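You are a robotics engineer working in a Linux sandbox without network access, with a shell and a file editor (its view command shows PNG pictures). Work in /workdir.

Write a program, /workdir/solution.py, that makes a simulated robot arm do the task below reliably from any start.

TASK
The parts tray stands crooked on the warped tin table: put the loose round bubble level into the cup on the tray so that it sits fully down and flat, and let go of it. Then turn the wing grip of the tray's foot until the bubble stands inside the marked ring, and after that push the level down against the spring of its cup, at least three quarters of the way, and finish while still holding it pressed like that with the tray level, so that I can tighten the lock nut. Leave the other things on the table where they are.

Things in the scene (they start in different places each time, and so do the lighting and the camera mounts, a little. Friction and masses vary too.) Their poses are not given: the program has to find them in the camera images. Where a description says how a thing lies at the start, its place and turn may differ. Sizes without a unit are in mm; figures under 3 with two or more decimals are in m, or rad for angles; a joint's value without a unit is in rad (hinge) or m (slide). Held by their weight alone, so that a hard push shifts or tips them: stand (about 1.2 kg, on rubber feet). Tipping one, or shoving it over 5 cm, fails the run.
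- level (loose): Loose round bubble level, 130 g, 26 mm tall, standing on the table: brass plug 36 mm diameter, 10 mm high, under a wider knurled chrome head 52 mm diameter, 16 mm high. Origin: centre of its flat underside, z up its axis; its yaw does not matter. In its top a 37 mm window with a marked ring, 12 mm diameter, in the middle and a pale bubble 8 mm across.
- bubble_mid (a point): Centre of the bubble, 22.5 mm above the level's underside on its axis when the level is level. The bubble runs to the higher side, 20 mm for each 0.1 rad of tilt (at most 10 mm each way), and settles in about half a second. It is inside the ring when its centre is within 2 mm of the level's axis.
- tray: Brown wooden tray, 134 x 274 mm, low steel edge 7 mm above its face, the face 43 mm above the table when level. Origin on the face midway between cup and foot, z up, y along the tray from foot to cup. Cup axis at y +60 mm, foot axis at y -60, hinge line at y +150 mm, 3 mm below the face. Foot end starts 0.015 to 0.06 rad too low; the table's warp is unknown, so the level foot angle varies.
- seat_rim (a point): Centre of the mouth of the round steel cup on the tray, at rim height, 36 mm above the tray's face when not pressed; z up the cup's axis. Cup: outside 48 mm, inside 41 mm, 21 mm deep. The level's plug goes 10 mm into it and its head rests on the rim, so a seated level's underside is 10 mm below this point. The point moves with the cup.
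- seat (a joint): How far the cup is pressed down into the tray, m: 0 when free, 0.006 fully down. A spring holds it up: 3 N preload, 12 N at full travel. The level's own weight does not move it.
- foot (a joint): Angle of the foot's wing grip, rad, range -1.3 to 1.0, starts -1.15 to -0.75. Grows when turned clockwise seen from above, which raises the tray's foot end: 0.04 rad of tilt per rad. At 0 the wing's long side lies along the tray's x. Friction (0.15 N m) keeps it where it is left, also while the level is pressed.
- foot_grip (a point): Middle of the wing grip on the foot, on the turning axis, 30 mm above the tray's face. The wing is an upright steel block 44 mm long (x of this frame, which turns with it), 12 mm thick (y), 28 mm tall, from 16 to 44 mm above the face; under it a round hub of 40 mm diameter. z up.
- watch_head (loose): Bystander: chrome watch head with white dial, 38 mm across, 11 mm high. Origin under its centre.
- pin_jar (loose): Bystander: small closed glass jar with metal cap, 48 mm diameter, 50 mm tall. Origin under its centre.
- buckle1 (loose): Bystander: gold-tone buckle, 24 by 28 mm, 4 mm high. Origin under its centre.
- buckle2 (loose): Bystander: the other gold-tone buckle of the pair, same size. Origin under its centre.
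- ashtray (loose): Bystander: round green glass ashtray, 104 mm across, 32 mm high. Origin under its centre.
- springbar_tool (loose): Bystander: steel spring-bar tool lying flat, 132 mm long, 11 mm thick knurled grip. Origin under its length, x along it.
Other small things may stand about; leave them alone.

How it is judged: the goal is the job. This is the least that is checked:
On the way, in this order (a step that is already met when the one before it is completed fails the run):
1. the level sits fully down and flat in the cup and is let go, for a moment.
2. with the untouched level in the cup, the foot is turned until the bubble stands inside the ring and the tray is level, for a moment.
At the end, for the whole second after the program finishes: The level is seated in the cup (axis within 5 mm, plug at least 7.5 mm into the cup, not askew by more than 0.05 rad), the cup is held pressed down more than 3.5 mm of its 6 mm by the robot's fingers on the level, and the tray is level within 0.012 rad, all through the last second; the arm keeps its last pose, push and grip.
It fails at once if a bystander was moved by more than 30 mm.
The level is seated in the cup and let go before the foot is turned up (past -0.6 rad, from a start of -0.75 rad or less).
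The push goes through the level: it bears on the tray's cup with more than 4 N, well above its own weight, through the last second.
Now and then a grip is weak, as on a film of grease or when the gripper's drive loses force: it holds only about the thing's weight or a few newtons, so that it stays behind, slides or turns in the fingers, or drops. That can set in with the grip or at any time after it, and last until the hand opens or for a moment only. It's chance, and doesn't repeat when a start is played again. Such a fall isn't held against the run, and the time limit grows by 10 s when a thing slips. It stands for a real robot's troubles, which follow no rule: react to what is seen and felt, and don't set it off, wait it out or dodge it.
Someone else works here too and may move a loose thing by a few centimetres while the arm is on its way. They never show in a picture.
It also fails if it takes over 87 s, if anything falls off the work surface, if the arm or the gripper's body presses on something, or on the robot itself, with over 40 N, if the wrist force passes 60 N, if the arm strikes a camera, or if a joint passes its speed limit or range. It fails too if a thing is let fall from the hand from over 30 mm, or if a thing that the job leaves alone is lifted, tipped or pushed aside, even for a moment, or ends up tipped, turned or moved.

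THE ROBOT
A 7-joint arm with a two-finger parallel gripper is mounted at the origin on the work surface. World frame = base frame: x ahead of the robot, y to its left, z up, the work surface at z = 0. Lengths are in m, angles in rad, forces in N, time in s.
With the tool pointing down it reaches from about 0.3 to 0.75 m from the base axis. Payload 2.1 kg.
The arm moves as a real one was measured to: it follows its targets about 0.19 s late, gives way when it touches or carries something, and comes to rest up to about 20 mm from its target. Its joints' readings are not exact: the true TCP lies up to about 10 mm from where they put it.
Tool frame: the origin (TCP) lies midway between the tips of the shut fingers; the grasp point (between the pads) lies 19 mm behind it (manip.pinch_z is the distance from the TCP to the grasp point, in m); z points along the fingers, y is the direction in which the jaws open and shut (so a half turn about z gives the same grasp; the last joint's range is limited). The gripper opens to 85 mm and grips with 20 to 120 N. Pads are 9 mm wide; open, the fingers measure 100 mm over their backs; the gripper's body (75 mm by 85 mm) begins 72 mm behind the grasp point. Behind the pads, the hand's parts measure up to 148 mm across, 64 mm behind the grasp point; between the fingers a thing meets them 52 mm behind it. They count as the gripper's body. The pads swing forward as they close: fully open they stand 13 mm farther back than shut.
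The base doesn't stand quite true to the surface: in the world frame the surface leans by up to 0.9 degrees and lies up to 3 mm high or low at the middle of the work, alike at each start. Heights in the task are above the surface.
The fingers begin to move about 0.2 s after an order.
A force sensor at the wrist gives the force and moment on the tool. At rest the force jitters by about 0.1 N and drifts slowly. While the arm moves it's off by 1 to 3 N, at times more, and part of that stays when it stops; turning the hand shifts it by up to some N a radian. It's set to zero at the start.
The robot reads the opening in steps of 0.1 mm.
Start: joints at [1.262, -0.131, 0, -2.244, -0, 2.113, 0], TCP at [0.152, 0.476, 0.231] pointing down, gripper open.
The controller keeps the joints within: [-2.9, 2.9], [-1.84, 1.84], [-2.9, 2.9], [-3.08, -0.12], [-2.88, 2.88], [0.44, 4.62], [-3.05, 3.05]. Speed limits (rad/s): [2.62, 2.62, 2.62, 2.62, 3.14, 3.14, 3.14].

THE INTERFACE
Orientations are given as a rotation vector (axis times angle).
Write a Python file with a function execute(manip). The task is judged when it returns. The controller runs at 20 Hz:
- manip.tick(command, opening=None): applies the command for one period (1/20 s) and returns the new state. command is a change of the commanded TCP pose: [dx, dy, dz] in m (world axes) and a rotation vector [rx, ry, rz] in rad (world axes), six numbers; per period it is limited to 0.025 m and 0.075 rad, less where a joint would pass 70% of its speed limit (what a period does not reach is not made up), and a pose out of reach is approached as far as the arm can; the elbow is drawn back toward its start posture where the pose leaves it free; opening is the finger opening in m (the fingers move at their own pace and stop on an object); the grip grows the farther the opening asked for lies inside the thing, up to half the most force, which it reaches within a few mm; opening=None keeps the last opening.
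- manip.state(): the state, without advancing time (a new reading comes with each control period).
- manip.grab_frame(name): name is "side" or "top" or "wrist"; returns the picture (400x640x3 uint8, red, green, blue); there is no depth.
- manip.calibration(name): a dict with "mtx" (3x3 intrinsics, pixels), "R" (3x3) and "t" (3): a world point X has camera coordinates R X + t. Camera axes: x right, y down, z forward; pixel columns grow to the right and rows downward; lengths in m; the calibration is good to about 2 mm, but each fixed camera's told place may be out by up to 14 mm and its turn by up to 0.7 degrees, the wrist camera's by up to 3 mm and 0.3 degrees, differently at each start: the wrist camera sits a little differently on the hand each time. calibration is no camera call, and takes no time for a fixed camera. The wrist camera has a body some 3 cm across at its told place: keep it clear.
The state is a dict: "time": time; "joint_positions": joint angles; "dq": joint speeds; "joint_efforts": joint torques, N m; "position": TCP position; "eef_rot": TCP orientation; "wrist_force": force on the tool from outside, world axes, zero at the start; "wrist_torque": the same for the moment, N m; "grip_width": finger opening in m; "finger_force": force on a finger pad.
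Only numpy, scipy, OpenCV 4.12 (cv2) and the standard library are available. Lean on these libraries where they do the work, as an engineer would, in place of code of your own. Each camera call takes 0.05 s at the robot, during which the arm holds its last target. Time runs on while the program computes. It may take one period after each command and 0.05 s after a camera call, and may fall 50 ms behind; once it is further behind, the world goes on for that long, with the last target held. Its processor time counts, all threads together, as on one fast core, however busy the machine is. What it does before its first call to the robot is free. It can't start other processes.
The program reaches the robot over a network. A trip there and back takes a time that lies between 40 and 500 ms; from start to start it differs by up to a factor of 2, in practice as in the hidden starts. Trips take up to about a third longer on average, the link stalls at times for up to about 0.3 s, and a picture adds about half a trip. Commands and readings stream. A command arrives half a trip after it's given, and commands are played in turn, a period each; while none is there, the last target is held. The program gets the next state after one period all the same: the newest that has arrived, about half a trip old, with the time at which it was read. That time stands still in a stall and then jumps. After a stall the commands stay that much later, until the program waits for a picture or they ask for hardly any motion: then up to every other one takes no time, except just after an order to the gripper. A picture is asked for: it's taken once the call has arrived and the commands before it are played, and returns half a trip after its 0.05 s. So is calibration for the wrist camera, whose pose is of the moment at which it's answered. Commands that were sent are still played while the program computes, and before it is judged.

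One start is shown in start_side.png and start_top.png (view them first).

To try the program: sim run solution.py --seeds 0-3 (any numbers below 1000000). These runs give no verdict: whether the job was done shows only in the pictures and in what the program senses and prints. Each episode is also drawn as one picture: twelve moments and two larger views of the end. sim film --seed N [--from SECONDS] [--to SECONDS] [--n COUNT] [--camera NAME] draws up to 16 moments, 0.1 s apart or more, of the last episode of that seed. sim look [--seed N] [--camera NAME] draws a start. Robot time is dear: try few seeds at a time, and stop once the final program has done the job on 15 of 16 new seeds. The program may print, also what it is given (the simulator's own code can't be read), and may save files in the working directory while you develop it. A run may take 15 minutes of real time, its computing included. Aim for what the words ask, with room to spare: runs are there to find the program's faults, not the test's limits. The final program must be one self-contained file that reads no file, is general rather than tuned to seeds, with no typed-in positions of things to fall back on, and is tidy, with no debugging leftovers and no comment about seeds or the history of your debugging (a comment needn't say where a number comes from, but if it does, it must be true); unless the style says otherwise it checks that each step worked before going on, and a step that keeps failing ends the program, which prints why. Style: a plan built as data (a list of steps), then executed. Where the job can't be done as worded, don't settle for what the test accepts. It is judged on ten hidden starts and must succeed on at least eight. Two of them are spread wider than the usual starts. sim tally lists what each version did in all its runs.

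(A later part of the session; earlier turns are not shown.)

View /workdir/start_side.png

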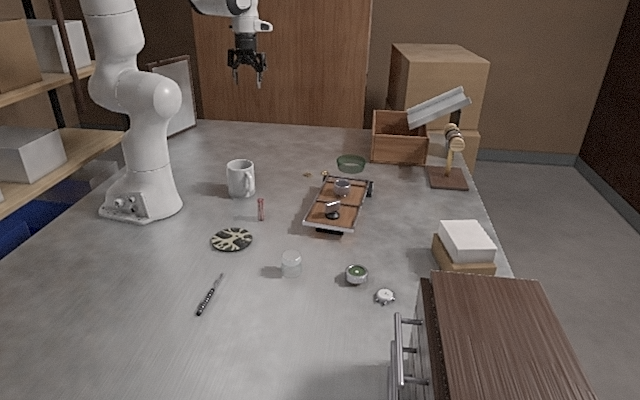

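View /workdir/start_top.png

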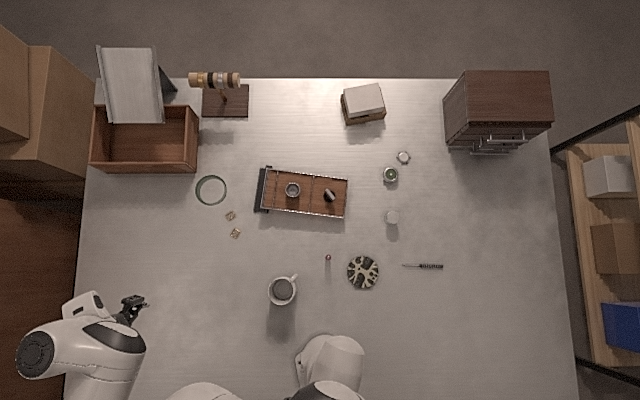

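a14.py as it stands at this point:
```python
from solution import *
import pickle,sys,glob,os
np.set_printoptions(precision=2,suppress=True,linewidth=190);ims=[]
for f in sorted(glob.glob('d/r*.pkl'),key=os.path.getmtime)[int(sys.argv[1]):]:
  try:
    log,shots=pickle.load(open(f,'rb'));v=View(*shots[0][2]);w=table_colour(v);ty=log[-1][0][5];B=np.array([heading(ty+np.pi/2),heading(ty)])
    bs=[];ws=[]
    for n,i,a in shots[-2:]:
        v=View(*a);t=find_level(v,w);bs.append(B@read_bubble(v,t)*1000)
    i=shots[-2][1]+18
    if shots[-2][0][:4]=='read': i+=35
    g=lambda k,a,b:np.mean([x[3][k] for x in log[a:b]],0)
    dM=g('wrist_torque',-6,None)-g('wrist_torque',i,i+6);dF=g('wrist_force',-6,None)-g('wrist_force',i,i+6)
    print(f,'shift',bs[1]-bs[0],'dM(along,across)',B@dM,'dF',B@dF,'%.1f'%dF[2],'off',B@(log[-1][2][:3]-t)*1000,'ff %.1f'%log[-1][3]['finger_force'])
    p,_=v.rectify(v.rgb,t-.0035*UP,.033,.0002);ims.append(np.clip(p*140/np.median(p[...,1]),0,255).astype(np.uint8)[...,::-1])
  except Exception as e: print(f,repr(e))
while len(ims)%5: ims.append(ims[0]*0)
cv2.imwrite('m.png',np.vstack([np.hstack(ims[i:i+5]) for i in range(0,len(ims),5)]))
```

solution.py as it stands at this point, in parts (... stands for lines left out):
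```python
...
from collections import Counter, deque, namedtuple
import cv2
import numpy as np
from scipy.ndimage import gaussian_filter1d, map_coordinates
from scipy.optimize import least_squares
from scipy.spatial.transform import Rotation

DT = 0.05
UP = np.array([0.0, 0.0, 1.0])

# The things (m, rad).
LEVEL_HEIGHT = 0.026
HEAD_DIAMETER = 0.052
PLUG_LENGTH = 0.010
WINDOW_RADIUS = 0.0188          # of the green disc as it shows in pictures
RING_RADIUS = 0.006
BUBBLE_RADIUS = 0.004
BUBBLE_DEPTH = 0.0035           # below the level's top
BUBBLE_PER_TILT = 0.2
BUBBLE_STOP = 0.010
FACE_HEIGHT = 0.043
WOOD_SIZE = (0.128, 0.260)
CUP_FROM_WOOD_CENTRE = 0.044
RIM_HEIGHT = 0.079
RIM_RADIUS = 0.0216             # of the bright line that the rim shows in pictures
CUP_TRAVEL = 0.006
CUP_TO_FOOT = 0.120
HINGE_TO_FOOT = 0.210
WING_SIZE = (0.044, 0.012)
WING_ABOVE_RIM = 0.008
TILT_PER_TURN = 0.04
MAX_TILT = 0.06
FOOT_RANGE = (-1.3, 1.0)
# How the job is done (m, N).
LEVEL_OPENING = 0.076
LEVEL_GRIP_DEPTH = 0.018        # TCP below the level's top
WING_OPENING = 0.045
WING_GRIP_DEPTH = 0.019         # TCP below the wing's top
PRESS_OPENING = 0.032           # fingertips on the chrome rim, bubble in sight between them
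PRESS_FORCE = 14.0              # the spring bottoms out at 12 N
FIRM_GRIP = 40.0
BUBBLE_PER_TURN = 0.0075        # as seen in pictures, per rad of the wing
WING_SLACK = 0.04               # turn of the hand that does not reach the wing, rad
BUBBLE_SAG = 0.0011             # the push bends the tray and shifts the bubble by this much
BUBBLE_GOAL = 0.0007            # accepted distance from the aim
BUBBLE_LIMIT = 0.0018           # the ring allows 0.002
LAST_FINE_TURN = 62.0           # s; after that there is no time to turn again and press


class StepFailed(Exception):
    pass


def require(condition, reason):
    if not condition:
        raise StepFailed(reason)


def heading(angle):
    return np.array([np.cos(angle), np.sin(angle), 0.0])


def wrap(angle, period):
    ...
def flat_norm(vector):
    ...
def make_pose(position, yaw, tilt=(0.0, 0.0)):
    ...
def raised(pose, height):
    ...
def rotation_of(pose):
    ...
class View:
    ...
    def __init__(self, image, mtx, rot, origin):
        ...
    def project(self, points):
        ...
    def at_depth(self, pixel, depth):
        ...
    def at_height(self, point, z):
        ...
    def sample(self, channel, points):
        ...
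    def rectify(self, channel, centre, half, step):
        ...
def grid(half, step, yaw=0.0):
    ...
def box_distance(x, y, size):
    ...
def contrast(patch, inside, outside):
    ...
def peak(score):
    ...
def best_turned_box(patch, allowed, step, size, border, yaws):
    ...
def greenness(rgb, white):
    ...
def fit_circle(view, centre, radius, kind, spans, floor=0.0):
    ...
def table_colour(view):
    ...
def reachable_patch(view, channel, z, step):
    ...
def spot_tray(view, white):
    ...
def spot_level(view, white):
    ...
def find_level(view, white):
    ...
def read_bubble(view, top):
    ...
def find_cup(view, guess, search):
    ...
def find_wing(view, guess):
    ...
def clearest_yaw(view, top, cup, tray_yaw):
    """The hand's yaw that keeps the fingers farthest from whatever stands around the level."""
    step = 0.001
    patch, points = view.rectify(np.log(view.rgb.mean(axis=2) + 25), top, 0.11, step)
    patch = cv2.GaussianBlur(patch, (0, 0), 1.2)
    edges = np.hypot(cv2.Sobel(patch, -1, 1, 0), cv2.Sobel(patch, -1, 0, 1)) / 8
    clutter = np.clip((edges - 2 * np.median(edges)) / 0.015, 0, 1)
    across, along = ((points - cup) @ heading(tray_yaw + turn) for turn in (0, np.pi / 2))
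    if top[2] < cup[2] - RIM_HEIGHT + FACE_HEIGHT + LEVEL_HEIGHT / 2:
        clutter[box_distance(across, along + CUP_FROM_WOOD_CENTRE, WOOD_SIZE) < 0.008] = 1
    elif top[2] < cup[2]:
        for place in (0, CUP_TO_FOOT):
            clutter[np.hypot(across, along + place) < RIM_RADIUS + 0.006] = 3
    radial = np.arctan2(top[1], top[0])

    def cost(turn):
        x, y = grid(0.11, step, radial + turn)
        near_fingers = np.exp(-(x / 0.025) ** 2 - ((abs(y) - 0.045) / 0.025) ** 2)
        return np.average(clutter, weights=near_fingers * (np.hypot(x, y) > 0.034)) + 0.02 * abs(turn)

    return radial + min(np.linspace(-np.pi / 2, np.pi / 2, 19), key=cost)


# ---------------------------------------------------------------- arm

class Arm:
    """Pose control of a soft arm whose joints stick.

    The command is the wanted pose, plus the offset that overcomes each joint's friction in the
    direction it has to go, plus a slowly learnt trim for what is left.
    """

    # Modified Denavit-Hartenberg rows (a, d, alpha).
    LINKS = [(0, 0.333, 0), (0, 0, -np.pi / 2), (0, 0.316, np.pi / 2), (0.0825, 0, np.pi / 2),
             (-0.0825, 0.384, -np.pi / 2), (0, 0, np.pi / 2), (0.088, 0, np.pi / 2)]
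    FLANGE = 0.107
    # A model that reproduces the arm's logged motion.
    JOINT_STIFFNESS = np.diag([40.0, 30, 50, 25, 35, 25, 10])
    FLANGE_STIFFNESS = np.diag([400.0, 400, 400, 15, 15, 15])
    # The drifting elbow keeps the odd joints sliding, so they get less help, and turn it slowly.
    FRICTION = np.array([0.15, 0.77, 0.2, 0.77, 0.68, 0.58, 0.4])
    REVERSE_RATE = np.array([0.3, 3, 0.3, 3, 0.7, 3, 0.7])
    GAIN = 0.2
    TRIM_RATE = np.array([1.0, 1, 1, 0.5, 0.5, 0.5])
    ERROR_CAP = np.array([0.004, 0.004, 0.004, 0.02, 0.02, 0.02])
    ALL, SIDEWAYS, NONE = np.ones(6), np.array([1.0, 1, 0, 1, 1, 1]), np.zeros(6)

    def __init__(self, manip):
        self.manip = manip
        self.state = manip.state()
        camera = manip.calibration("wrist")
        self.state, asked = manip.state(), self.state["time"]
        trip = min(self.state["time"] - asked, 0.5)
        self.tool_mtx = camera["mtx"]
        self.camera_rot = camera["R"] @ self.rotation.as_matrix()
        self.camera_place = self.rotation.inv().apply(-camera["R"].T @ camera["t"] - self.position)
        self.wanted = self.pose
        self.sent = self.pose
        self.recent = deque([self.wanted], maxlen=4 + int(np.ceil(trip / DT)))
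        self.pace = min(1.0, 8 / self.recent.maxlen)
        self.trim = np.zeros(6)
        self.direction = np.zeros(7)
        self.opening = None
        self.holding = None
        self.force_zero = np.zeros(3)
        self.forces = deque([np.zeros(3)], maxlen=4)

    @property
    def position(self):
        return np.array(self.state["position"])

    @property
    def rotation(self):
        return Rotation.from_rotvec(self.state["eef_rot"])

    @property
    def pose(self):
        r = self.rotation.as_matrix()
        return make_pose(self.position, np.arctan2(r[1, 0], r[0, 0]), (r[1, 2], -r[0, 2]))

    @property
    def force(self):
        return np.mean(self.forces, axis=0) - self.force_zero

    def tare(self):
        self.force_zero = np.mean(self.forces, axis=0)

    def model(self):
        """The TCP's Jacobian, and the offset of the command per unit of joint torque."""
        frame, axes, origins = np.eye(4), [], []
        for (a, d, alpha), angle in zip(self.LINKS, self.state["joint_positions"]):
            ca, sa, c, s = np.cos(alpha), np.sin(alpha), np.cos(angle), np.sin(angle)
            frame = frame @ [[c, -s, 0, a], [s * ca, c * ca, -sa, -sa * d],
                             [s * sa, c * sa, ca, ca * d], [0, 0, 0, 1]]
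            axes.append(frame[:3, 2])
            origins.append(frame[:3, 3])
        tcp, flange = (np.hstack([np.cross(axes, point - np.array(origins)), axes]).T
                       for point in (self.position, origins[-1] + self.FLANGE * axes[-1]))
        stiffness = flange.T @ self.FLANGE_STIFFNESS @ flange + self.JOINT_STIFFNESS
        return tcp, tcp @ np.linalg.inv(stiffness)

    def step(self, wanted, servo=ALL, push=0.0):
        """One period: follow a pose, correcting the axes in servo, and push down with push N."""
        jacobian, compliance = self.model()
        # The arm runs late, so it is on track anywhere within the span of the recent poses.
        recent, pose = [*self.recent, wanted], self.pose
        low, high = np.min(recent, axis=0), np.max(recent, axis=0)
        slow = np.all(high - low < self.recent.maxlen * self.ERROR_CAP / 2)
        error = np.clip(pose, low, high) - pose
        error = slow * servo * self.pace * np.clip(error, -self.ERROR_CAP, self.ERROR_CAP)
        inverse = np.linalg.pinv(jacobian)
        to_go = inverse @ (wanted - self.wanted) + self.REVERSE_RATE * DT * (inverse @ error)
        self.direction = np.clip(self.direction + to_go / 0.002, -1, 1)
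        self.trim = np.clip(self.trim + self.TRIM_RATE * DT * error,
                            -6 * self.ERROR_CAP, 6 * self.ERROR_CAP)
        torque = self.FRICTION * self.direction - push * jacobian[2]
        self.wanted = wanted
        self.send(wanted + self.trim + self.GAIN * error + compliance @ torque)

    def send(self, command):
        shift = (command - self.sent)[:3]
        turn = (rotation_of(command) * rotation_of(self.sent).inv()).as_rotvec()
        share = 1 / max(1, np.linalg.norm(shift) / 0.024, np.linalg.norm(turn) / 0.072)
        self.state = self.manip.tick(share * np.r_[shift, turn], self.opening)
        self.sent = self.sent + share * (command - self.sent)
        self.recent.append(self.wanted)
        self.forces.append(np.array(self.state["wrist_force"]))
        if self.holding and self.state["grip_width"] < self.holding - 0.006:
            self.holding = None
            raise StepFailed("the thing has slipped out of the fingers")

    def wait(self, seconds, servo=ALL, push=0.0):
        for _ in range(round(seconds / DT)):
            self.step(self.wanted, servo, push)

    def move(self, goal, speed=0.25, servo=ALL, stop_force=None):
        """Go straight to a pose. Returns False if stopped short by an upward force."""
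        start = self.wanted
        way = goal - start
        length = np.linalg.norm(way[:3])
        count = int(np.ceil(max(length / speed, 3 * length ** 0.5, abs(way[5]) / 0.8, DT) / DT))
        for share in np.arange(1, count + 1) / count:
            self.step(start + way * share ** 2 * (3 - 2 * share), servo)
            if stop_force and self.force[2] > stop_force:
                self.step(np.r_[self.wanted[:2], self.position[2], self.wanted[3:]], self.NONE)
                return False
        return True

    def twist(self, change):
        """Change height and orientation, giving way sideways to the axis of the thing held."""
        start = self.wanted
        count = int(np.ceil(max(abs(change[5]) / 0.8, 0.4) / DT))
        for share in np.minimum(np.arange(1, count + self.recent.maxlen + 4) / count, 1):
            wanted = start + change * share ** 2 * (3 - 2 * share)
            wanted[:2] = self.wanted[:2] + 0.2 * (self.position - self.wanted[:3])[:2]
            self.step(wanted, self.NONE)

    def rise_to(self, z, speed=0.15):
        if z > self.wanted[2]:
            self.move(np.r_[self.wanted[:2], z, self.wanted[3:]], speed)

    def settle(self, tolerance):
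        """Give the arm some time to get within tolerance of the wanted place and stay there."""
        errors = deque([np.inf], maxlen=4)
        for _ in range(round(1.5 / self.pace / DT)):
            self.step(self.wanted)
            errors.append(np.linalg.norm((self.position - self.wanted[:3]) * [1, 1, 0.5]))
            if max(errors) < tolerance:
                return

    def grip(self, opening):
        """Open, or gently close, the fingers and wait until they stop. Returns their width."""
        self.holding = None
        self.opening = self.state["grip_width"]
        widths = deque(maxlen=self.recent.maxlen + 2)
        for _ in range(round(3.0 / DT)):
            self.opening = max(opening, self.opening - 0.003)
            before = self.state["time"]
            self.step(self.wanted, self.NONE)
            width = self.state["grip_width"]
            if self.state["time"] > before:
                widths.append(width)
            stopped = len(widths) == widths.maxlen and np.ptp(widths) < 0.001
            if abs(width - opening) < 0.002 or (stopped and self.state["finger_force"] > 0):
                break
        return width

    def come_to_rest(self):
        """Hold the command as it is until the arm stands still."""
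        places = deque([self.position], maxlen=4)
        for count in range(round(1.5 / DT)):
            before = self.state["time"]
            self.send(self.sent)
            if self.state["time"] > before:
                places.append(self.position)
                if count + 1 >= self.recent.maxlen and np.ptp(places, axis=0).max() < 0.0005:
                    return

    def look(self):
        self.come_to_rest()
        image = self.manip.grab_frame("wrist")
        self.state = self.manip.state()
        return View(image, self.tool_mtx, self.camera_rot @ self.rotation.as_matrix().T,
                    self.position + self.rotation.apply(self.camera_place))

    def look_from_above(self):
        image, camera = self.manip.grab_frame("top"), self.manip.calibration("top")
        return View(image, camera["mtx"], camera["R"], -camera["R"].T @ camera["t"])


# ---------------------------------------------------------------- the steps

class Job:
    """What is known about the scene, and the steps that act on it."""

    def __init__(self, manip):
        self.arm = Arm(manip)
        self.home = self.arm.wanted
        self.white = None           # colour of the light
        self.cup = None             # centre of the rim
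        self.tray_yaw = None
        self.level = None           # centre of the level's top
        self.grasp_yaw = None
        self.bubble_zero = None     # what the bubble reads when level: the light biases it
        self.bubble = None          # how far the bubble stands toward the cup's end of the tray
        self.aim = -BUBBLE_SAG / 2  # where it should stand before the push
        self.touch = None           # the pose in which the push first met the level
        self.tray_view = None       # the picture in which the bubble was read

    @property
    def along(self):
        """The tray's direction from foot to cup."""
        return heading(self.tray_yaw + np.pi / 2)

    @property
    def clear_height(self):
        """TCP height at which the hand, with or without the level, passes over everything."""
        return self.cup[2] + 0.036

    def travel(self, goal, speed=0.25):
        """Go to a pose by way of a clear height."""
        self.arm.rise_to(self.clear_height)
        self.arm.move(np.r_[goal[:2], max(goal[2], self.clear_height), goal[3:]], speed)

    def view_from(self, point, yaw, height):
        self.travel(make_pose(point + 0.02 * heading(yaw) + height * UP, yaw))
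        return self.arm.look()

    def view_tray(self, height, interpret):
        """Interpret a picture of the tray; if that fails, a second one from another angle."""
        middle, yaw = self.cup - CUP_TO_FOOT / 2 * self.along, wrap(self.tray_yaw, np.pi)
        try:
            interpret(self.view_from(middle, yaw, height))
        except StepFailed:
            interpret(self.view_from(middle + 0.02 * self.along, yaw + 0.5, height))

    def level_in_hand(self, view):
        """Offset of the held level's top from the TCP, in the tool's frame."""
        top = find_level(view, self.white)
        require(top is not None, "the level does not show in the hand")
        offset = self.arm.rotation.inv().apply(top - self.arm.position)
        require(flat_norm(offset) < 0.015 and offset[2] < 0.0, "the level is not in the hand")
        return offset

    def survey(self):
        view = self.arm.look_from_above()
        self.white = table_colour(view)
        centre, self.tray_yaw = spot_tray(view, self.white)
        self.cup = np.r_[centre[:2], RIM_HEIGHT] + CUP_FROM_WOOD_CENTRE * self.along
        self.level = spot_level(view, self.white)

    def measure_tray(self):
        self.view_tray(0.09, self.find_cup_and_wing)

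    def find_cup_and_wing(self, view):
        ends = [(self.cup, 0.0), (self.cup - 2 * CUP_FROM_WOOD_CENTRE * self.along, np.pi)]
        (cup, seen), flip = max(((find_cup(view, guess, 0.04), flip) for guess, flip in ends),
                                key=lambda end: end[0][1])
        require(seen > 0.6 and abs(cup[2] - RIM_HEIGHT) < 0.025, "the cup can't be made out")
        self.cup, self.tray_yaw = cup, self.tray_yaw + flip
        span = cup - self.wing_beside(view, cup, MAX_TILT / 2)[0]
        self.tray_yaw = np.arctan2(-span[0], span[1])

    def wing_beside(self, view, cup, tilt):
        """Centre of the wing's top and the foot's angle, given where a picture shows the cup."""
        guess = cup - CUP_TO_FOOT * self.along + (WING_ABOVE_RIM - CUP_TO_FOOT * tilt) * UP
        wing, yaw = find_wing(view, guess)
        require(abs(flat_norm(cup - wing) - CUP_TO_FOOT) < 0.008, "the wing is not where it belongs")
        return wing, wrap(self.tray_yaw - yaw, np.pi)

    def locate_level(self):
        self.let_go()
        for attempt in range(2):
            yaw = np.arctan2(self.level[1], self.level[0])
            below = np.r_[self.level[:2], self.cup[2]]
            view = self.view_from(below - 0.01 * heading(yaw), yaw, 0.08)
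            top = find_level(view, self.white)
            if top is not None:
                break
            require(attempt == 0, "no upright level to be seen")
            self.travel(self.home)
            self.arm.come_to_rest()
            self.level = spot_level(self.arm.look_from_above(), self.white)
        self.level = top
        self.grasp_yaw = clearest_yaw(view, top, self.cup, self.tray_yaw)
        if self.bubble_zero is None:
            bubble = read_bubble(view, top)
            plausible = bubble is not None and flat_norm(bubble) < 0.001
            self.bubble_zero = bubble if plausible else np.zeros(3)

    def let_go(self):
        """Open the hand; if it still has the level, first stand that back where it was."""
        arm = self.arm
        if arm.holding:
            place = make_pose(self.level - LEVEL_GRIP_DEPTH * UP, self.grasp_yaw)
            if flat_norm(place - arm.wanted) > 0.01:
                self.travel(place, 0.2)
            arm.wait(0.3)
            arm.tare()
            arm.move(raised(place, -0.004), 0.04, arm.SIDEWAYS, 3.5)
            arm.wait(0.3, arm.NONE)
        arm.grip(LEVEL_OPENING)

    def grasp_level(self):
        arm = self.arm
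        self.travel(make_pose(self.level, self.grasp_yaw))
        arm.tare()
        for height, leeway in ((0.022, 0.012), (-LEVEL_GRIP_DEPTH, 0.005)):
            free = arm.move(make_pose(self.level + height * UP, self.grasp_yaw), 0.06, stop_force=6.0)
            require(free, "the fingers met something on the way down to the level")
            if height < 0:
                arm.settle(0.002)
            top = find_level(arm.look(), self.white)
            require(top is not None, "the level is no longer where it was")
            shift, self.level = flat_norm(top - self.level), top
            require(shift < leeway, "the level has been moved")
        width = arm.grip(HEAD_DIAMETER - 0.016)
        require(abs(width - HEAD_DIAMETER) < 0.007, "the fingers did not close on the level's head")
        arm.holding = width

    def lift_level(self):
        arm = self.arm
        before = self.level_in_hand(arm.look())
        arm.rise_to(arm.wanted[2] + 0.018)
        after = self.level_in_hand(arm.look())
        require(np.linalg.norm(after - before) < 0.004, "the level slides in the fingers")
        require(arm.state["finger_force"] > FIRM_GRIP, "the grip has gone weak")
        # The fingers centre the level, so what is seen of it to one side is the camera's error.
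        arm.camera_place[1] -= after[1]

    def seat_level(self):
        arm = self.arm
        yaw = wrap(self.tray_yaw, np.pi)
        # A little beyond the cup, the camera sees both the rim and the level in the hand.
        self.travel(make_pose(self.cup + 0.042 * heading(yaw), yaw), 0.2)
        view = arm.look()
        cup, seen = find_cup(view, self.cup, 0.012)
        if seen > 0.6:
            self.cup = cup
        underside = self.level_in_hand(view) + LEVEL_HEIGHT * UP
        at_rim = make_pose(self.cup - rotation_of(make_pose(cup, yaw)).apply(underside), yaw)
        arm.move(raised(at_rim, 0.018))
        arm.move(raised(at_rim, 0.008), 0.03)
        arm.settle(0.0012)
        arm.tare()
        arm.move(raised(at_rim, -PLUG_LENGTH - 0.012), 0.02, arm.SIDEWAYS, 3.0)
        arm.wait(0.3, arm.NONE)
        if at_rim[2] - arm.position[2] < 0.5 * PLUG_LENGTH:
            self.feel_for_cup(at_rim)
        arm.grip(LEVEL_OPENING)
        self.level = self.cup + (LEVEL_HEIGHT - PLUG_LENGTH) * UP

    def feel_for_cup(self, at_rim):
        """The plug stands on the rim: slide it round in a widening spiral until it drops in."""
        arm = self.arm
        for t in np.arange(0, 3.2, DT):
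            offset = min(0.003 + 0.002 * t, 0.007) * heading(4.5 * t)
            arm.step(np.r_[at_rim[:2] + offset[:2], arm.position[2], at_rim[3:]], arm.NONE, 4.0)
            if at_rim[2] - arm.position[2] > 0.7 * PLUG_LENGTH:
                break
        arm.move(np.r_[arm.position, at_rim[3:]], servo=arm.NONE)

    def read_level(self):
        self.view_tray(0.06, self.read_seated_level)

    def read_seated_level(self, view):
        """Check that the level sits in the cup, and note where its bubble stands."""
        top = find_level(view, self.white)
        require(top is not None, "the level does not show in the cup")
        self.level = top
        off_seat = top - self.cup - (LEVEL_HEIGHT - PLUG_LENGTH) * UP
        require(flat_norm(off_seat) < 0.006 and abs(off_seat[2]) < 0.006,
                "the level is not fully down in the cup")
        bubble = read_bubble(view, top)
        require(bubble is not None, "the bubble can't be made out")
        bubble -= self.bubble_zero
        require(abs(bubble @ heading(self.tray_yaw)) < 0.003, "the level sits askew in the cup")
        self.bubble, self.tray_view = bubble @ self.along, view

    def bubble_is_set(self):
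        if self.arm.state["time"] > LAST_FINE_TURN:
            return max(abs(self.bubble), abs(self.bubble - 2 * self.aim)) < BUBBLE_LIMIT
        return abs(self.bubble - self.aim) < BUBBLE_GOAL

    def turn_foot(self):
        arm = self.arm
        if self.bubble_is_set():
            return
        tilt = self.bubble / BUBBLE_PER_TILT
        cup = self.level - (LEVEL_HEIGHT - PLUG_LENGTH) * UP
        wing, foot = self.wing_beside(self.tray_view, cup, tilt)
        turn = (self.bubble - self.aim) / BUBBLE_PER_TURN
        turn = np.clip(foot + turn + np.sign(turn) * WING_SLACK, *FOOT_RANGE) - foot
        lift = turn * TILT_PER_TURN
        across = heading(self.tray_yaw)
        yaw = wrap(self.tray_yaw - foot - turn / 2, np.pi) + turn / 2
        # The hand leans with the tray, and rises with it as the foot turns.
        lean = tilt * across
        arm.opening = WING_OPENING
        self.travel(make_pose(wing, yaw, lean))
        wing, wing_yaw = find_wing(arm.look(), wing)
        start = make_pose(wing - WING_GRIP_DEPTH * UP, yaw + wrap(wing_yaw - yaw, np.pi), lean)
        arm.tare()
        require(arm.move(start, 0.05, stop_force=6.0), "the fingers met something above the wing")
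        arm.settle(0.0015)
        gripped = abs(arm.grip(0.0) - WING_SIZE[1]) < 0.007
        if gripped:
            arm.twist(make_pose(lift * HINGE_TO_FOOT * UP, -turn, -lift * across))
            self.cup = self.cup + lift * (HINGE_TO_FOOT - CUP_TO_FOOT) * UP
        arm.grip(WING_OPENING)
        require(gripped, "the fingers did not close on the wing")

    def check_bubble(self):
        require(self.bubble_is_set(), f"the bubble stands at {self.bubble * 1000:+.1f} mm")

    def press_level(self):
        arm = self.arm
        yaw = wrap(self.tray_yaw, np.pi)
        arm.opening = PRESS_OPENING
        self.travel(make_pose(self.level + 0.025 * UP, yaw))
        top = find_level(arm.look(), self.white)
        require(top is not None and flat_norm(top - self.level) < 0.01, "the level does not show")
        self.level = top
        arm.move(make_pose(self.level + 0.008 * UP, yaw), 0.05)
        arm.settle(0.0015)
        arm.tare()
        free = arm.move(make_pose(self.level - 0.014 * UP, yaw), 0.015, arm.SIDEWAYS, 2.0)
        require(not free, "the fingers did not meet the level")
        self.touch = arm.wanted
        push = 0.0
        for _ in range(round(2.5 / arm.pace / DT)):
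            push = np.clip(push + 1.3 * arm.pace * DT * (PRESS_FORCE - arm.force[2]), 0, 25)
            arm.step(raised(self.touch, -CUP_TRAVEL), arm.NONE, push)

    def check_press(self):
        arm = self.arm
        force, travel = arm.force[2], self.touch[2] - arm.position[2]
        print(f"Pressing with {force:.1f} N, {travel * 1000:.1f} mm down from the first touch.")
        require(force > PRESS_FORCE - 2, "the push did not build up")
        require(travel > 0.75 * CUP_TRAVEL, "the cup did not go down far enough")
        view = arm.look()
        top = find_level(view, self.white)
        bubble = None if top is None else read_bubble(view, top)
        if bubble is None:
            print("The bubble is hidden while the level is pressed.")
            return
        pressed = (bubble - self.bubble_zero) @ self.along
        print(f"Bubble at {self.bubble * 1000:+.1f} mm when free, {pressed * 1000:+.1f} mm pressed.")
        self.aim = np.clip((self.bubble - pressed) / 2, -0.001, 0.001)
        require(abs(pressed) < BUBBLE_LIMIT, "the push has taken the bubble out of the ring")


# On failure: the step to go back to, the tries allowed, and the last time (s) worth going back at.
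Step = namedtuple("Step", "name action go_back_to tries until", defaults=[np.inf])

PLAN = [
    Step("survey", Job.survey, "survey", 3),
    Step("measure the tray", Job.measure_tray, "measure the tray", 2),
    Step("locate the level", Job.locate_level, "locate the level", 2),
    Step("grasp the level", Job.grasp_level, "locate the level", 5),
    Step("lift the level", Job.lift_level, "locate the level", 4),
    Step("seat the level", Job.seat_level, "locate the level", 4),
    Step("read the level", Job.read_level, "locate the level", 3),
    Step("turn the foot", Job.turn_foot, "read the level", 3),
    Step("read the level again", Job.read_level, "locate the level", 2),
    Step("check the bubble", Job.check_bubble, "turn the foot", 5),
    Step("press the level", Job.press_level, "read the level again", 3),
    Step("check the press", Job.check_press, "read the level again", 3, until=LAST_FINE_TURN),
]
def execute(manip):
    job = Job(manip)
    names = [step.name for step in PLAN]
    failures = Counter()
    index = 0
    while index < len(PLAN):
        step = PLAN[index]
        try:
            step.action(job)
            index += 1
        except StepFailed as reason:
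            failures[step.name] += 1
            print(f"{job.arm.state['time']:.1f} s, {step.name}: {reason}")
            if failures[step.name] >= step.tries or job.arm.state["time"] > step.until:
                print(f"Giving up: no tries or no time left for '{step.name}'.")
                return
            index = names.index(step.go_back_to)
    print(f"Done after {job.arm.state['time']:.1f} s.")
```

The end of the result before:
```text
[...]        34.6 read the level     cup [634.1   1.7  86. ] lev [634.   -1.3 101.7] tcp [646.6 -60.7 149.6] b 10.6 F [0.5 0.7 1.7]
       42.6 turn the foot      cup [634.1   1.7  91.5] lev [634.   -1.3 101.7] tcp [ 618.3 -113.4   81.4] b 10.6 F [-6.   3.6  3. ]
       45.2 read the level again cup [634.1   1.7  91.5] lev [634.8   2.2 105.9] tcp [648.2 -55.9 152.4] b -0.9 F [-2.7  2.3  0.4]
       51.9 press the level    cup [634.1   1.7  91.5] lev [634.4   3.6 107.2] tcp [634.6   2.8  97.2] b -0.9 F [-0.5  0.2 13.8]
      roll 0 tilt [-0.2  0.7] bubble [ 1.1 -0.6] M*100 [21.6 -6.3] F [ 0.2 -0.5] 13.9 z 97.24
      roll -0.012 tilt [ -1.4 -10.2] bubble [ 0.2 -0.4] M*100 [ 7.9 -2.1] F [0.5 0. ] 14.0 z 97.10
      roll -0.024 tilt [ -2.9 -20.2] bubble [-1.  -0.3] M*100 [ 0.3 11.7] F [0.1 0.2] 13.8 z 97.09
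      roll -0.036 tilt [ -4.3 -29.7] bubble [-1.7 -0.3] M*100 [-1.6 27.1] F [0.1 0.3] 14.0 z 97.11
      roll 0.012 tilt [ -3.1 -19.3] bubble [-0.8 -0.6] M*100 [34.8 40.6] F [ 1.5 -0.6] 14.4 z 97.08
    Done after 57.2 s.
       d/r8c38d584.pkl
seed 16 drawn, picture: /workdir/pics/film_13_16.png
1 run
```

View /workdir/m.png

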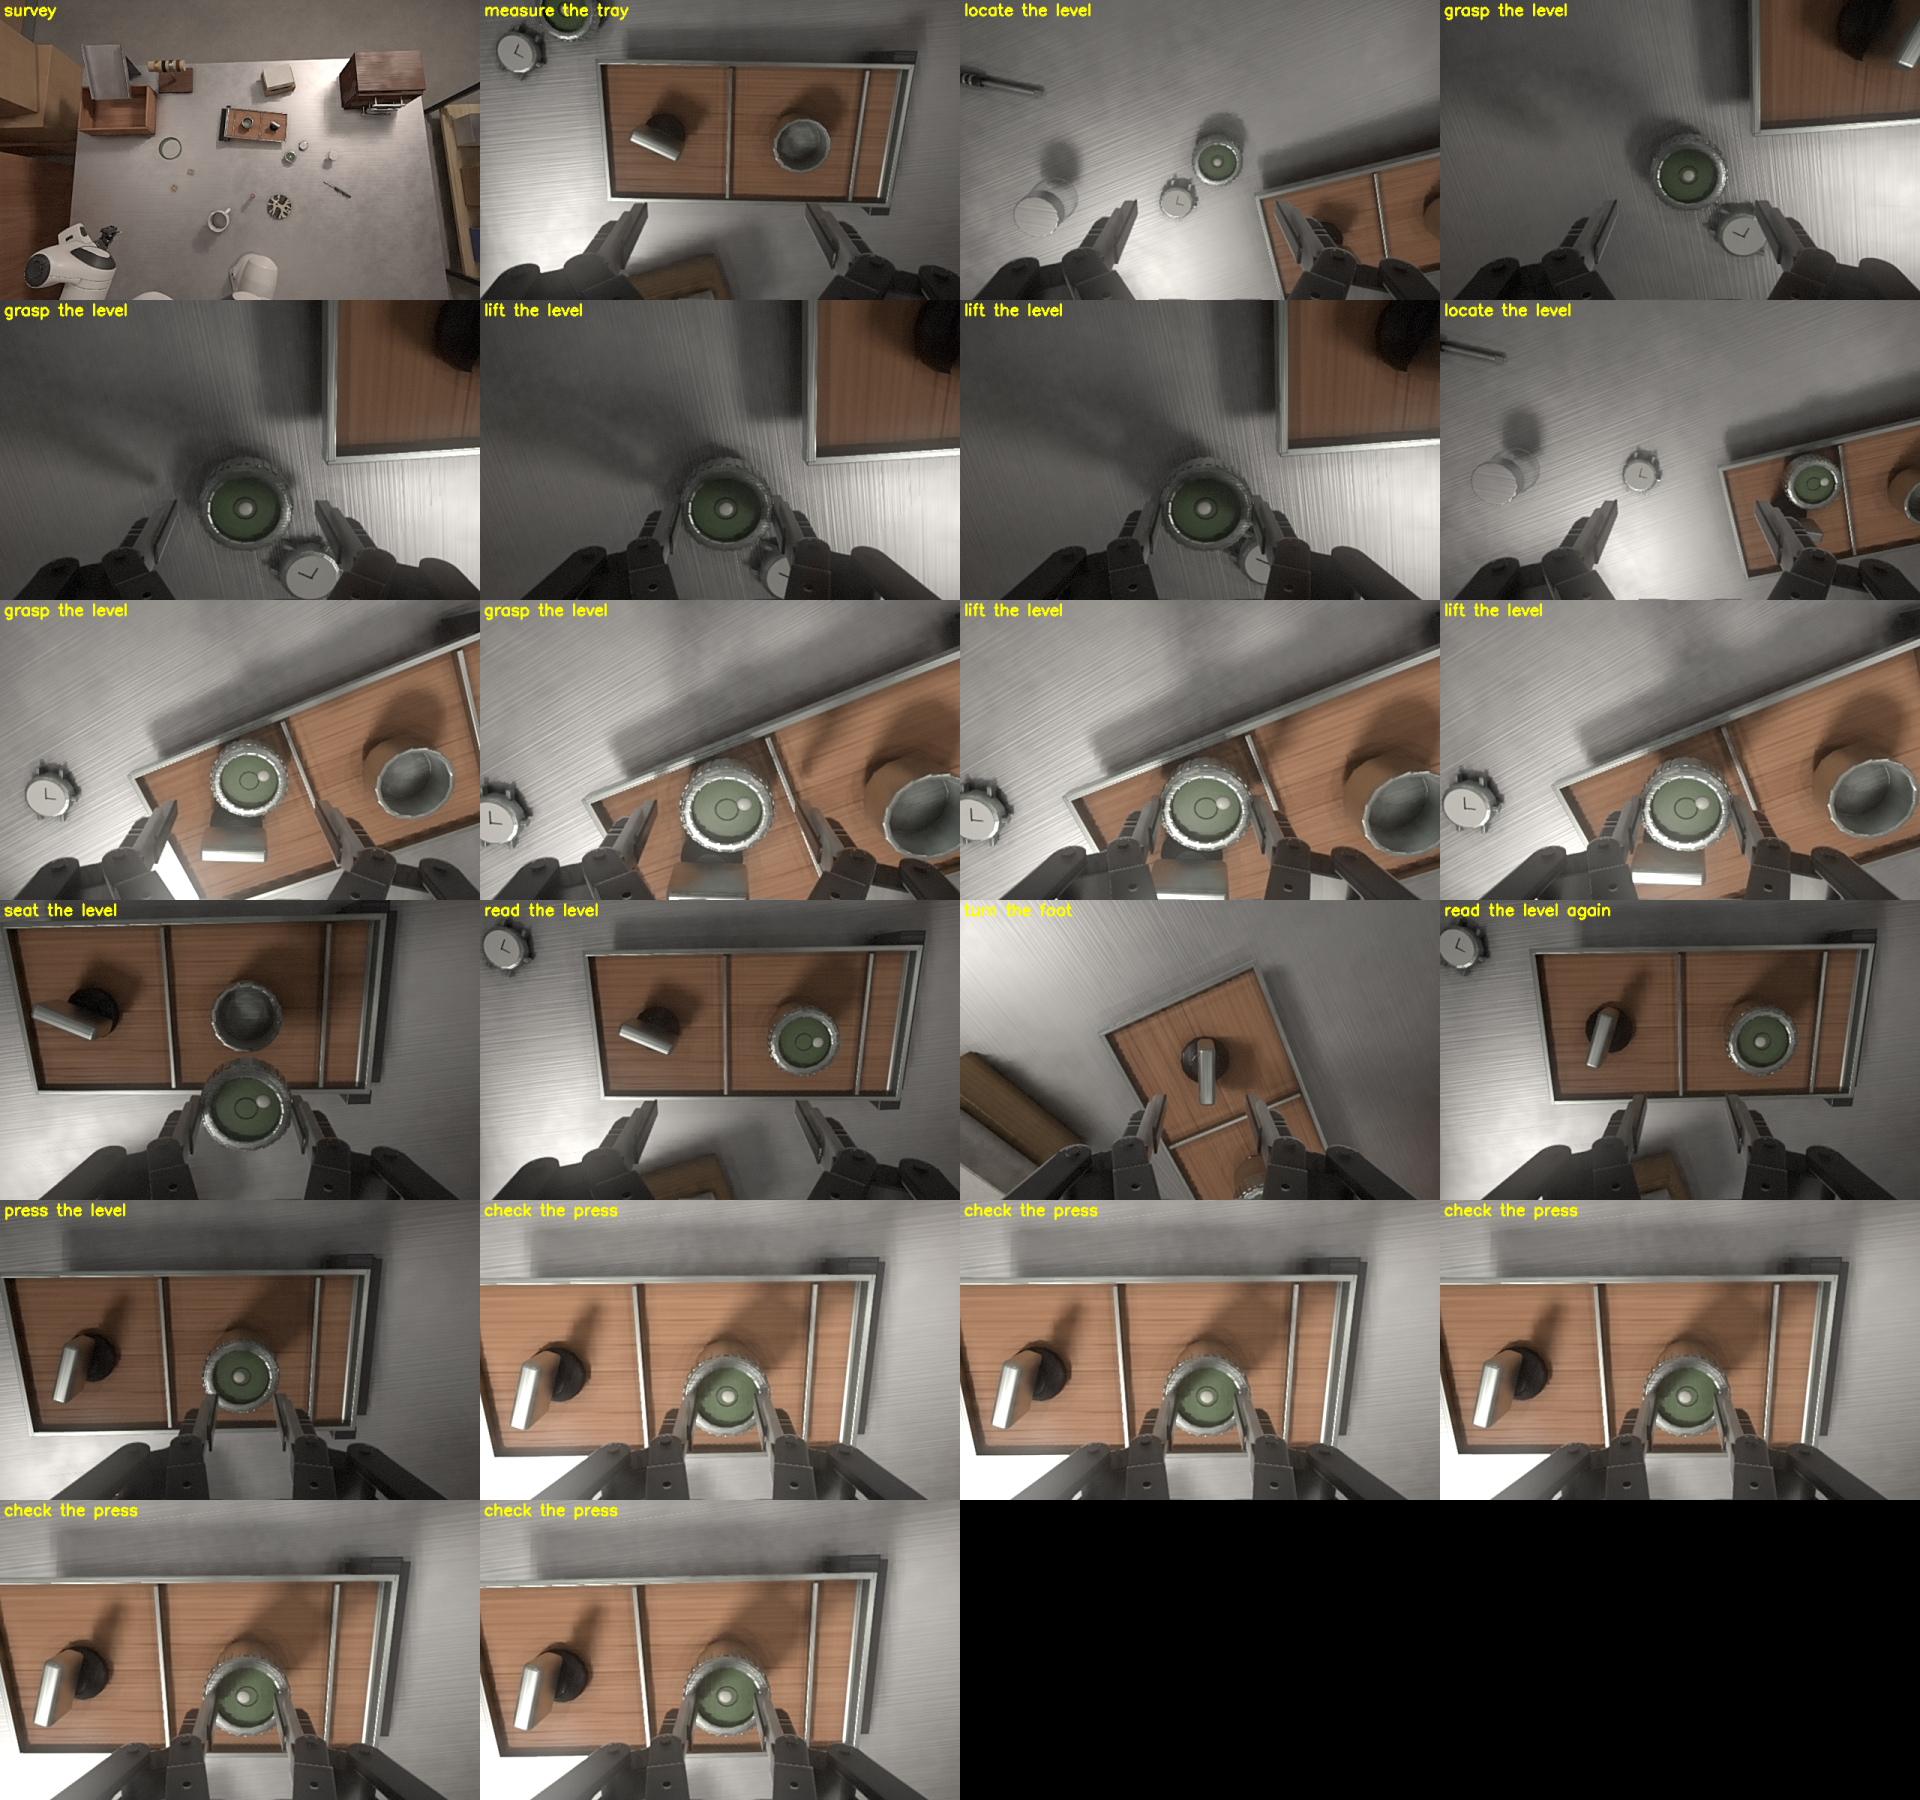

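```bash
cd /workdir; python3 - <<'E'
s=open('solution.py').read()
def R(a,b):
    global s
    assert s.count(a)==1,(s.count(a),a); s=s.replace(a,b)
R("BUBBLE_SAG = 0.0011             # the push bends the tray and shifts the bubble by this much\n","")
R("BUBBLE_GOAL = 0.0007            # accepted distance from the aim","BUBBLE_GOAL = 0.0008            # accepted distance from the ring's middle")
R("BUBBLE_LIMIT = 0.0018 ","BUBBLE_LIMIT = 0.0017 ")
R("BUBBLE_PER_TURN = 0.0075","BUBBLE_PER_TURN = 0.0077")
R("FIRM_GRIP = 40.0\n","FIRM_GRIP = 40.0\nCOLLISION_FORCE = 28.0\nMAX_REACH = 0.77\n")
R("        self.aim = -BUBBLE_SAG / 2  # where it should stand before the push\n","")
R('''        if self.arm.state["time"] > LAST_FINE_TURN:
            return max(abs(self.bubble), abs(self.bubble - 2 * self.aim)) < BUBBLE_LIMIT
        return abs(self.bubble - self.aim) < BUBBLE_GOAL
''','''        late = self.arm.state["time"] > LAST_FINE_TURN
        return abs(self.bubble) < (BUBBLE_LIMIT if late else BUBBLE_GOAL)
''')
R("(self.bubble - self.aim) / BUBBLE_PER_TURN","self.bubble / BUBBLE_PER_TURN")
R("        self.aim = np.clip((self.bubble - pressed) / 2, -0.001, 0.001)\n","")
R('''        push = 0.0
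        for _ in range(round(2.5 / arm.pace / DT)):
            push = np.clip(push + 1.3 * arm.pace * DT * (PRESS_FORCE - arm.force[2]), 0, 25)
            arm.step(raised(self.touch, -CUP_TRAVEL), arm.NONE, push)
''','''        # The hand rolls until both fingers share the push, or the level would rock in the cup.
        push, roll, across = 0.0, 0.0, heading(yaw)
        for _ in range(round(3.2 / arm.pace / DT)):
            push = np.clip(push + 1.3 * arm.pace * DT * (PRESS_FORCE - arm.force[2]), 0, 22)
            roll = np.clip(roll + 0.1 * arm.pace * DT * (arm.moment @ across), -0.04, 0.04)
            arm.step(self.touch + make_pose(-CUP_TRAVEL * UP, 0.0, roll * across), arm.NONE, push)
''')
R('''        self.force_zero = np.zeros(3)
        self.forces = deque([np.zeros(3)], maxlen=4)
''','''        self.lost_at = None
        self.wrench_zero = np.zeros(6)
        self.wrenches = deque([np.zeros(6)], maxlen=4)
''')
R('''        return np.mean(self.forces, axis=0) - self.force_zero

    def tare(self):
        self.force_zero = np.mean(self.forces, axis=0)
''','''        return (np.mean(self.wrenches, axis=0) - self.wrench_zero)[:3]

    @property
    def moment(self):
        """The moment on the downward-pointing tool about the TCP."""
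        at_sensor = (np.mean(self.wrenches, axis=0) - self.wrench_zero)[3:]
        return at_sensor + np.cross(self.TOOL_LENGTH * UP, self.force)

    def tare(self):
        self.wrench_zero = np.mean(self.wrenches, axis=0)
''')
R("    FLANGE = 0.107\n","    FLANGE = 0.107\n    TOOL_LENGTH = 0.191\n")
R('''        self.forces.append(np.array(self.state["wrist_force"]))
''','''        self.wrenches.append(np.r_[self.state["wrist_force"], self.state["wrist_torque"]])
        if np.linalg.norm(np.median(self.wrenches, axis=0)[:3]) > COLLISION_FORCE:
            self.manip.tick(np.r_[(self.pose - self.sent)[:3], 0, 0, 0], self.opening)
            raise Collision("the hand has run into something")
''')
R('''class StepFailed(Exception):
    pass
''','''class StepFailed(Exception):
    """A step did not work, and may be tried again."""


class Collision(Exception):
    """The hand presses hard on something unforeseen; the job stops."""
''')
R('''            self.holding = None
            raise StepFailed("the thing has slipped out of the fingers")''','''            self.holding, self.lost_at = None, self.position
            raise StepFailed("the level has slipped out of the fingers")''')
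R('''        self.let_go()
''','''        self.let_go()
        if self.arm.lost_at is not None:
            self.level, self.arm.lost_at = self.arm.lost_at, None
''')
R('''        """Go to a pose by way of a clear height."""
        self.arm.rise_to(self.clear_height)
        self.arm.move(np.r_[goal[:2], max(goal[2], self.clear_height), goal[3:]], speed)
''','''        """Go to a pose, or above it if it lies below the clear height."""
        place = goal[:2] * min(1.0, MAX_REACH / flat_norm(goal))
        self.arm.rise_to(self.clear_height)
        self.arm.move(np.r_[place, max(goal[2], self.clear_height), goal[3:]], speed)
''')
a=s.index("    def seat_level");b=s.index("    def read_level(")
s=s[:a]+'''    def carry_level(self):
        arm = self.arm
        require(arm.holding, "the hand is empty")
        yaw = wrap(self.tray_yaw, np.pi)
        # A little beyond the cup, the camera sees both the rim and the level in the hand.
        self.travel(make_pose(self.cup + 0.042 * heading(yaw), yaw), 0.2)
        view = arm.look()
        cup, seen = find_cup(view, self.cup, 0.015)
        if seen > 0.6:
            self.cup = cup
        underside = self.level_in_hand(view) + LEVEL_HEIGHT * UP
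        upright = rotation_of(make_pose(self.cup, yaw))
        self.at_rim = make_pose(self.cup - upright.apply(underside), yaw)

    def plug_depth(self):
        return self.at_rim[2] - self.arm.position[2]

    def insert_level(self):
        arm = self.arm
        arm.move(raised(self.at_rim, 0.018))
        arm.move(raised(self.at_rim, 0.008), 0.03)
        arm.settle(0.0012)
        arm.tare()
        arm.move(raised(self.at_rim, -PLUG_LENGTH - 0.012), 0.02, arm.SIDEWAYS, 3.0)
        depth = self.plug_depth()
        arm.wait(0.3, arm.NONE)
        if max(depth, self.plug_depth()) < 0.55 * PLUG_LENGTH:
            self.feel_for_cup()
            require(self.plug_depth() > 0.35 * PLUG_LENGTH, "the plug stays on the cup's rim")
        arm.grip(LEVEL_OPENING)
        self.level = self.cup + SEATED_TOP * UP

    def feel_for_cup(self):
        """The plug stands on the rim: slide it round in a widening spiral until it drops in."""
        arm = self.arm
        for t in np.arange(0, 3.2, DT):
            place = self.at_rim[:3] + min(0.003 + 0.002 * t, 0.007) * heading(4.5 * t)
            arm.step(np.r_[place[:2], arm.position[2], self.at_rim[3:]], arm.NONE, 4.0)
            if self.plug_depth() > 0.7 * PLUG_LENGTH:
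                break
        for _ in range(8):
            arm.step(np.r_[arm.position, self.at_rim[3:]], arm.NONE, 3.0)

'''+s[b:]
R("        self.touch = None ","        self.at_rim = None          # the pose that puts the held level's underside at the rim\n        self.touch = None ")
R("PLUG_LENGTH = 0.010\n","PLUG_LENGTH = 0.010\nSEATED_TOP = LEVEL_HEIGHT - PLUG_LENGTH     # of the level, above the cup's rim\n")
R('''top - self.cup - (LEVEL_HEIGHT - PLUG_LENGTH) * UP
        require(flat_norm(off_seat) < 0.006 and abs(off_seat[2]) < 0.006,''','''top - self.cup - SEATED_TOP * UP
        require(flat_norm(off_seat) < 0.008 and -0.012 < off_seat[2] < 0.006,''')
R('''        self.bubble, self.tray_view = bubble @ self.along, view
''','''        self.cup, self.bubble, self.tray_view = top - SEATED_TOP * UP, bubble @ self.along, view
''')
R('''        cup = self.level - (LEVEL_HEIGHT - PLUG_LENGTH) * UP
        wing, foot = self.wing_beside(self.tray_view, cup, tilt)''','''        wing, foot = self.wing_beside(self.tray_view, tilt)''')
R('''    def wing_beside(self, view, cup, tilt):
        """Centre of the wing's top and the foot's angle, given where a picture shows the cup."""
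        guess = cup - ''','''    def wing_beside(self, view, tilt):
        """Centre of the wing's top and the foot's angle, in the picture that placed the cup."""
        guess = self.cup - ''')
R('''        require(abs(flat_norm(cup - wing) - CUP_TO_FOOT) < 0.008, "the wing is not where it belongs")''','''        require(abs(flat_norm(self.cup - wing) - CUP_TO_FOOT) < 0.008, "the wing is out of place")''')
R("self.wing_beside(view, cup, MAX_TILT / 2)","self.wing_beside(view, MAX_TILT / 2)")
R('''    Step("seat the level", Job.seat_level, "locate the level", 4),
''','''    Step("carry the level", Job.carry_level, "locate the level", 4),
    Step("insert the level", Job.insert_level, "carry the level", 4),
''')
R('''            index = names.index(step.go_back_to)
''','''            index = names.index(step.go_back_to)
        except Collision as reason:
            print(f"Giving up in '{step.name}': {reason}.")
            return
''')
open('solution.py','w').write(s)
w=open('wrap.txt').read()
w=w.replace("def ffc(self,a): print('  SPIRAL',(a[2]-self.arm.position[2])*1000); fc(self,a); print('  ->',(a[:3]-self.arm.position)*1000)","def ffc(self): print('  SPIRAL'); fc(self); print('  ->',(self.at_rim[:3]-self.arm.position)*1000)").replace("'lift')","'lift','carr')")
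open('wrap.txt','w').write(w)
E
cat solution.py wrap.txt > dev.py; for s in 12 27 28; do sim run dev.py --seeds $s | cut -c1-175; done; python3 a14.py -3
```

```text
seed 12: ran (43.85 s, 0.31 s of it while the program computed)
  peaks (forces smoothed over 0.04 s; joint_speed as a share of its limit): {'wrist_N': 13.96, 'joint_speed': 0.4}
  printed:
        4.0 measure the tray   cup [630.5 183.   89.1] lev [ 500. -159.   26.] tcp [637.4 134.7 162.9] b None F [0.4 1.6 0. ]
        7.0 locate the level   cup [630.5 183.   89.1] lev [ 504.9 -172.8   32.8] tcp [ 510.8 -162.1  165.2] b None F [0.8 1.6 0.4]
       12.8 grasp the level    cup [630.5 183.   89.1] lev [ 505.  -166.9   35.7] tcp [ 506.5 -166.9   16. ] b None F [-0.2  0.1 -1.7]
      depth 5.2 False lat [-0.9 -1. ] W 5
      SPIRAL
      -> [ 2.6 -2.1 12.7]
       22.7 insert the level   cup [632.6 185.4  86.4] lev [632.6 185.4 102.4] tcp [632.  187.8  80.5] b None F [ 0.1 -0.7  1.3]
       24.9 read the level     cup [631.9 185.5  81.4] lev [631.9 185.5  97.4] tcp [639.7 122.  148.8] b 10.0 F [ 0.3 -0.3  1.8]
       33.2 turn the foot      cup [631.9 185.5  86.2] lev [631.9 185.5  97.4] tcp [600.3  77.   76.7] b 10.0 F [ 1.4  0.3 -0.5]
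       35.5 read the level again cup [634.1 188.5  85.4] lev [634.1 188.5 101.4] tcp [637.7 124.7 147. ] b 0.1 F [ 1.   0.3 -0.5]
       42.1 press the level    cup [634.1 188.5  85.4] lev [633.3 188.9 103.2] tcp [632.8 188.9  95.8] b 0.1 F [-0.9  0.1 14. ]
    Pressing with 14.0 N, 5.5 mm down from the first touch.
    Bubble at +0.1 mm when free, -0.9 mm pressed.
    Done after 42.5 s.
       d/r2b2e860c.pkl
seed 12 drawn, picture: /workdir/pics/film_14_12.png
1 run
seed 27: ran (44.34 s, 0.28 s of it while the program computed)
  peaks (forces smoothed over 0.04 s; joint_speed as a share of its limit): {'wrist_N': 14.17, 'joint_speed': 0.4}; upsets: ['level was moved 32 mm at 5.5 s']
  printed:
        3.8 measure the tray   cup [678.1 193.7  85.6] lev [ 428. -186.   26.] tcp [699.1 136.2 163.6] b None F [-3.5 -1.4  0. ]
        7.2 locate the level   cup [678.1 193.7  85.6] lev [ 395.1 -164.4   30.9] tcp [ 437.2 -191.   163.3] b None F [-4.1 -1.1 -0.2]
       12.7 grasp the level    cup [678.1 193.7  85.6] lev [ 395.2 -161.5   31.8] tcp [ 396.8 -161.6   12.9] b None F [ 0.7  0.  -1.3]
      depth 11.2 True lat [-0.7 -0.1] W 5
       23.7 insert the level   cup [678.9 194.1  84. ] lev [678.9 194.1 100. ] tcp [678.5 193.2  75.1] b None F [0.3 0.4 1.1]
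       25.8 read the level     cup [678.6 191.6  82.5] lev [678.6 191.6  98.5] tcp [693.3 130.4 146.4] b 7.5 F [0.3 0.1 1.4]
       32.8 turn the foot      cup [678.6 191.6  86.2] lev [678.6 191.6  98.5] tcp [661.   78.7  76.2] b 7.5 F [-2.9 -0.9  0. ]
       35.1 read the level again cup [679.1 193.9  85.3] lev [679.1 193.9 101.3] tcp [690.6 131.6 147.8] b -0.3 F [-2.1 -0.8 -0.3]
       42.6 press the level    cup [679.1 193.9  85.3] lev [678.5 194.8 102.2] tcp [677.1 194.3  95.8] b -0.3 F [-0.9  0.6 14.1]
    Pressing with 14.1 N, 6.0 mm down from the first touch.
    Bubble at -0.3 mm when free, -0.3 mm pressed.
    Done after 43.0 s.
       d/r6503176c.pkl
seed 27 drawn, picture: /workdir/pics/film_15_27.png
1 run
seed 28: ran (42.28 s, 0.24 s of it while the program computed)
  peaks (forces smoothed over 0.04 s; joint_speed as a share of its limit): {'wrist_N': 13.53, 'joint_speed': 0.41}
  printed:
        4.0 measure the tray   cup [703.9  47.9  84.1] lev [ 515. -123.   26.] tcp [700.9  12.7 163.4] b None F [-1.3 -0.4  0.2]
        6.7 locate the level   cup [703.9  47.9  84.1] lev [ 519.2 -144.1   29.8] tcp [ 525.4 -125.3  160.9] b None F [-1.2 -0.   0.1]
       11.7 grasp the level    cup [703.9  47.9  84.1] lev [ 520.5 -142.2   31.7] tcp [ 522.4 -142.4   12.3] b None F [ 0.5 -0.3 -1.5]
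      depth 11.5 False lat [-1.  -0.1] W 5
       21.1 insert the level   cup [705.8  51.   82.4] lev [705.8  51.   98.4] tcp [708.5  50.4  78.4] b None F [-0.4 -0.   1.5]
       23.3 read the level     cup [705.9  48.   79.5] lev [705.9  48.   95.5] tcp [706.5 -14.7 145.2] b 13.0 F [-0.1 -0.1  1.5]
       32.1 turn the foot      cup [705.9  48.   85.8] lev [705.9  48.   95.5] tcp [664.3 -48.5  75.8] b 13.0 F [-1.1  1.1  0. ]
       34.3 read the level again cup [707.4  51.5  84.5] lev [707.4  51.5 100.5] tcp [705.6 -14.9 146.2] b -0.1 F [-0.8 -0.2 -0.2]
       40.6 press the level    cup [707.4  51.5  84.5] lev [706.7  52.3 102.2] tcp [706.7  51.3  95.9] b -0.1 F [-0.3  0.5 13.7]
    Pressing with 13.7 N, 6.5 mm down from the first touch.
    Bubble at -0.1 mm when free, +1.2 mm pressed.
    Done after 41.0 s.
       d/r91a1abb3.pkl
seed 28 drawn, picture: /workdir/pics/film_16_28.png
1 run
d/r2b2e860c.pkl shift [-0.72  0.07] dM(along,across) [ 0.2 -0. ] dF [-0.24 -1.09] 14.0 off [-0.54 -0.09] ff 7.0
d/r6503176c.pkl shift [ 0.14 -0.08] dM(along,across) [0.25 0.09] dF [ 0.15 -0.89] 14.4 off [-0.48 -0.58] ff 7.1
d/r91a1abb3.pkl shift [1.57 0.03] dM(along,across) [0.1  0.09] dF [-0.04 -0.26] 13.2 off [-0.68  0.57] ff 6.8
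```

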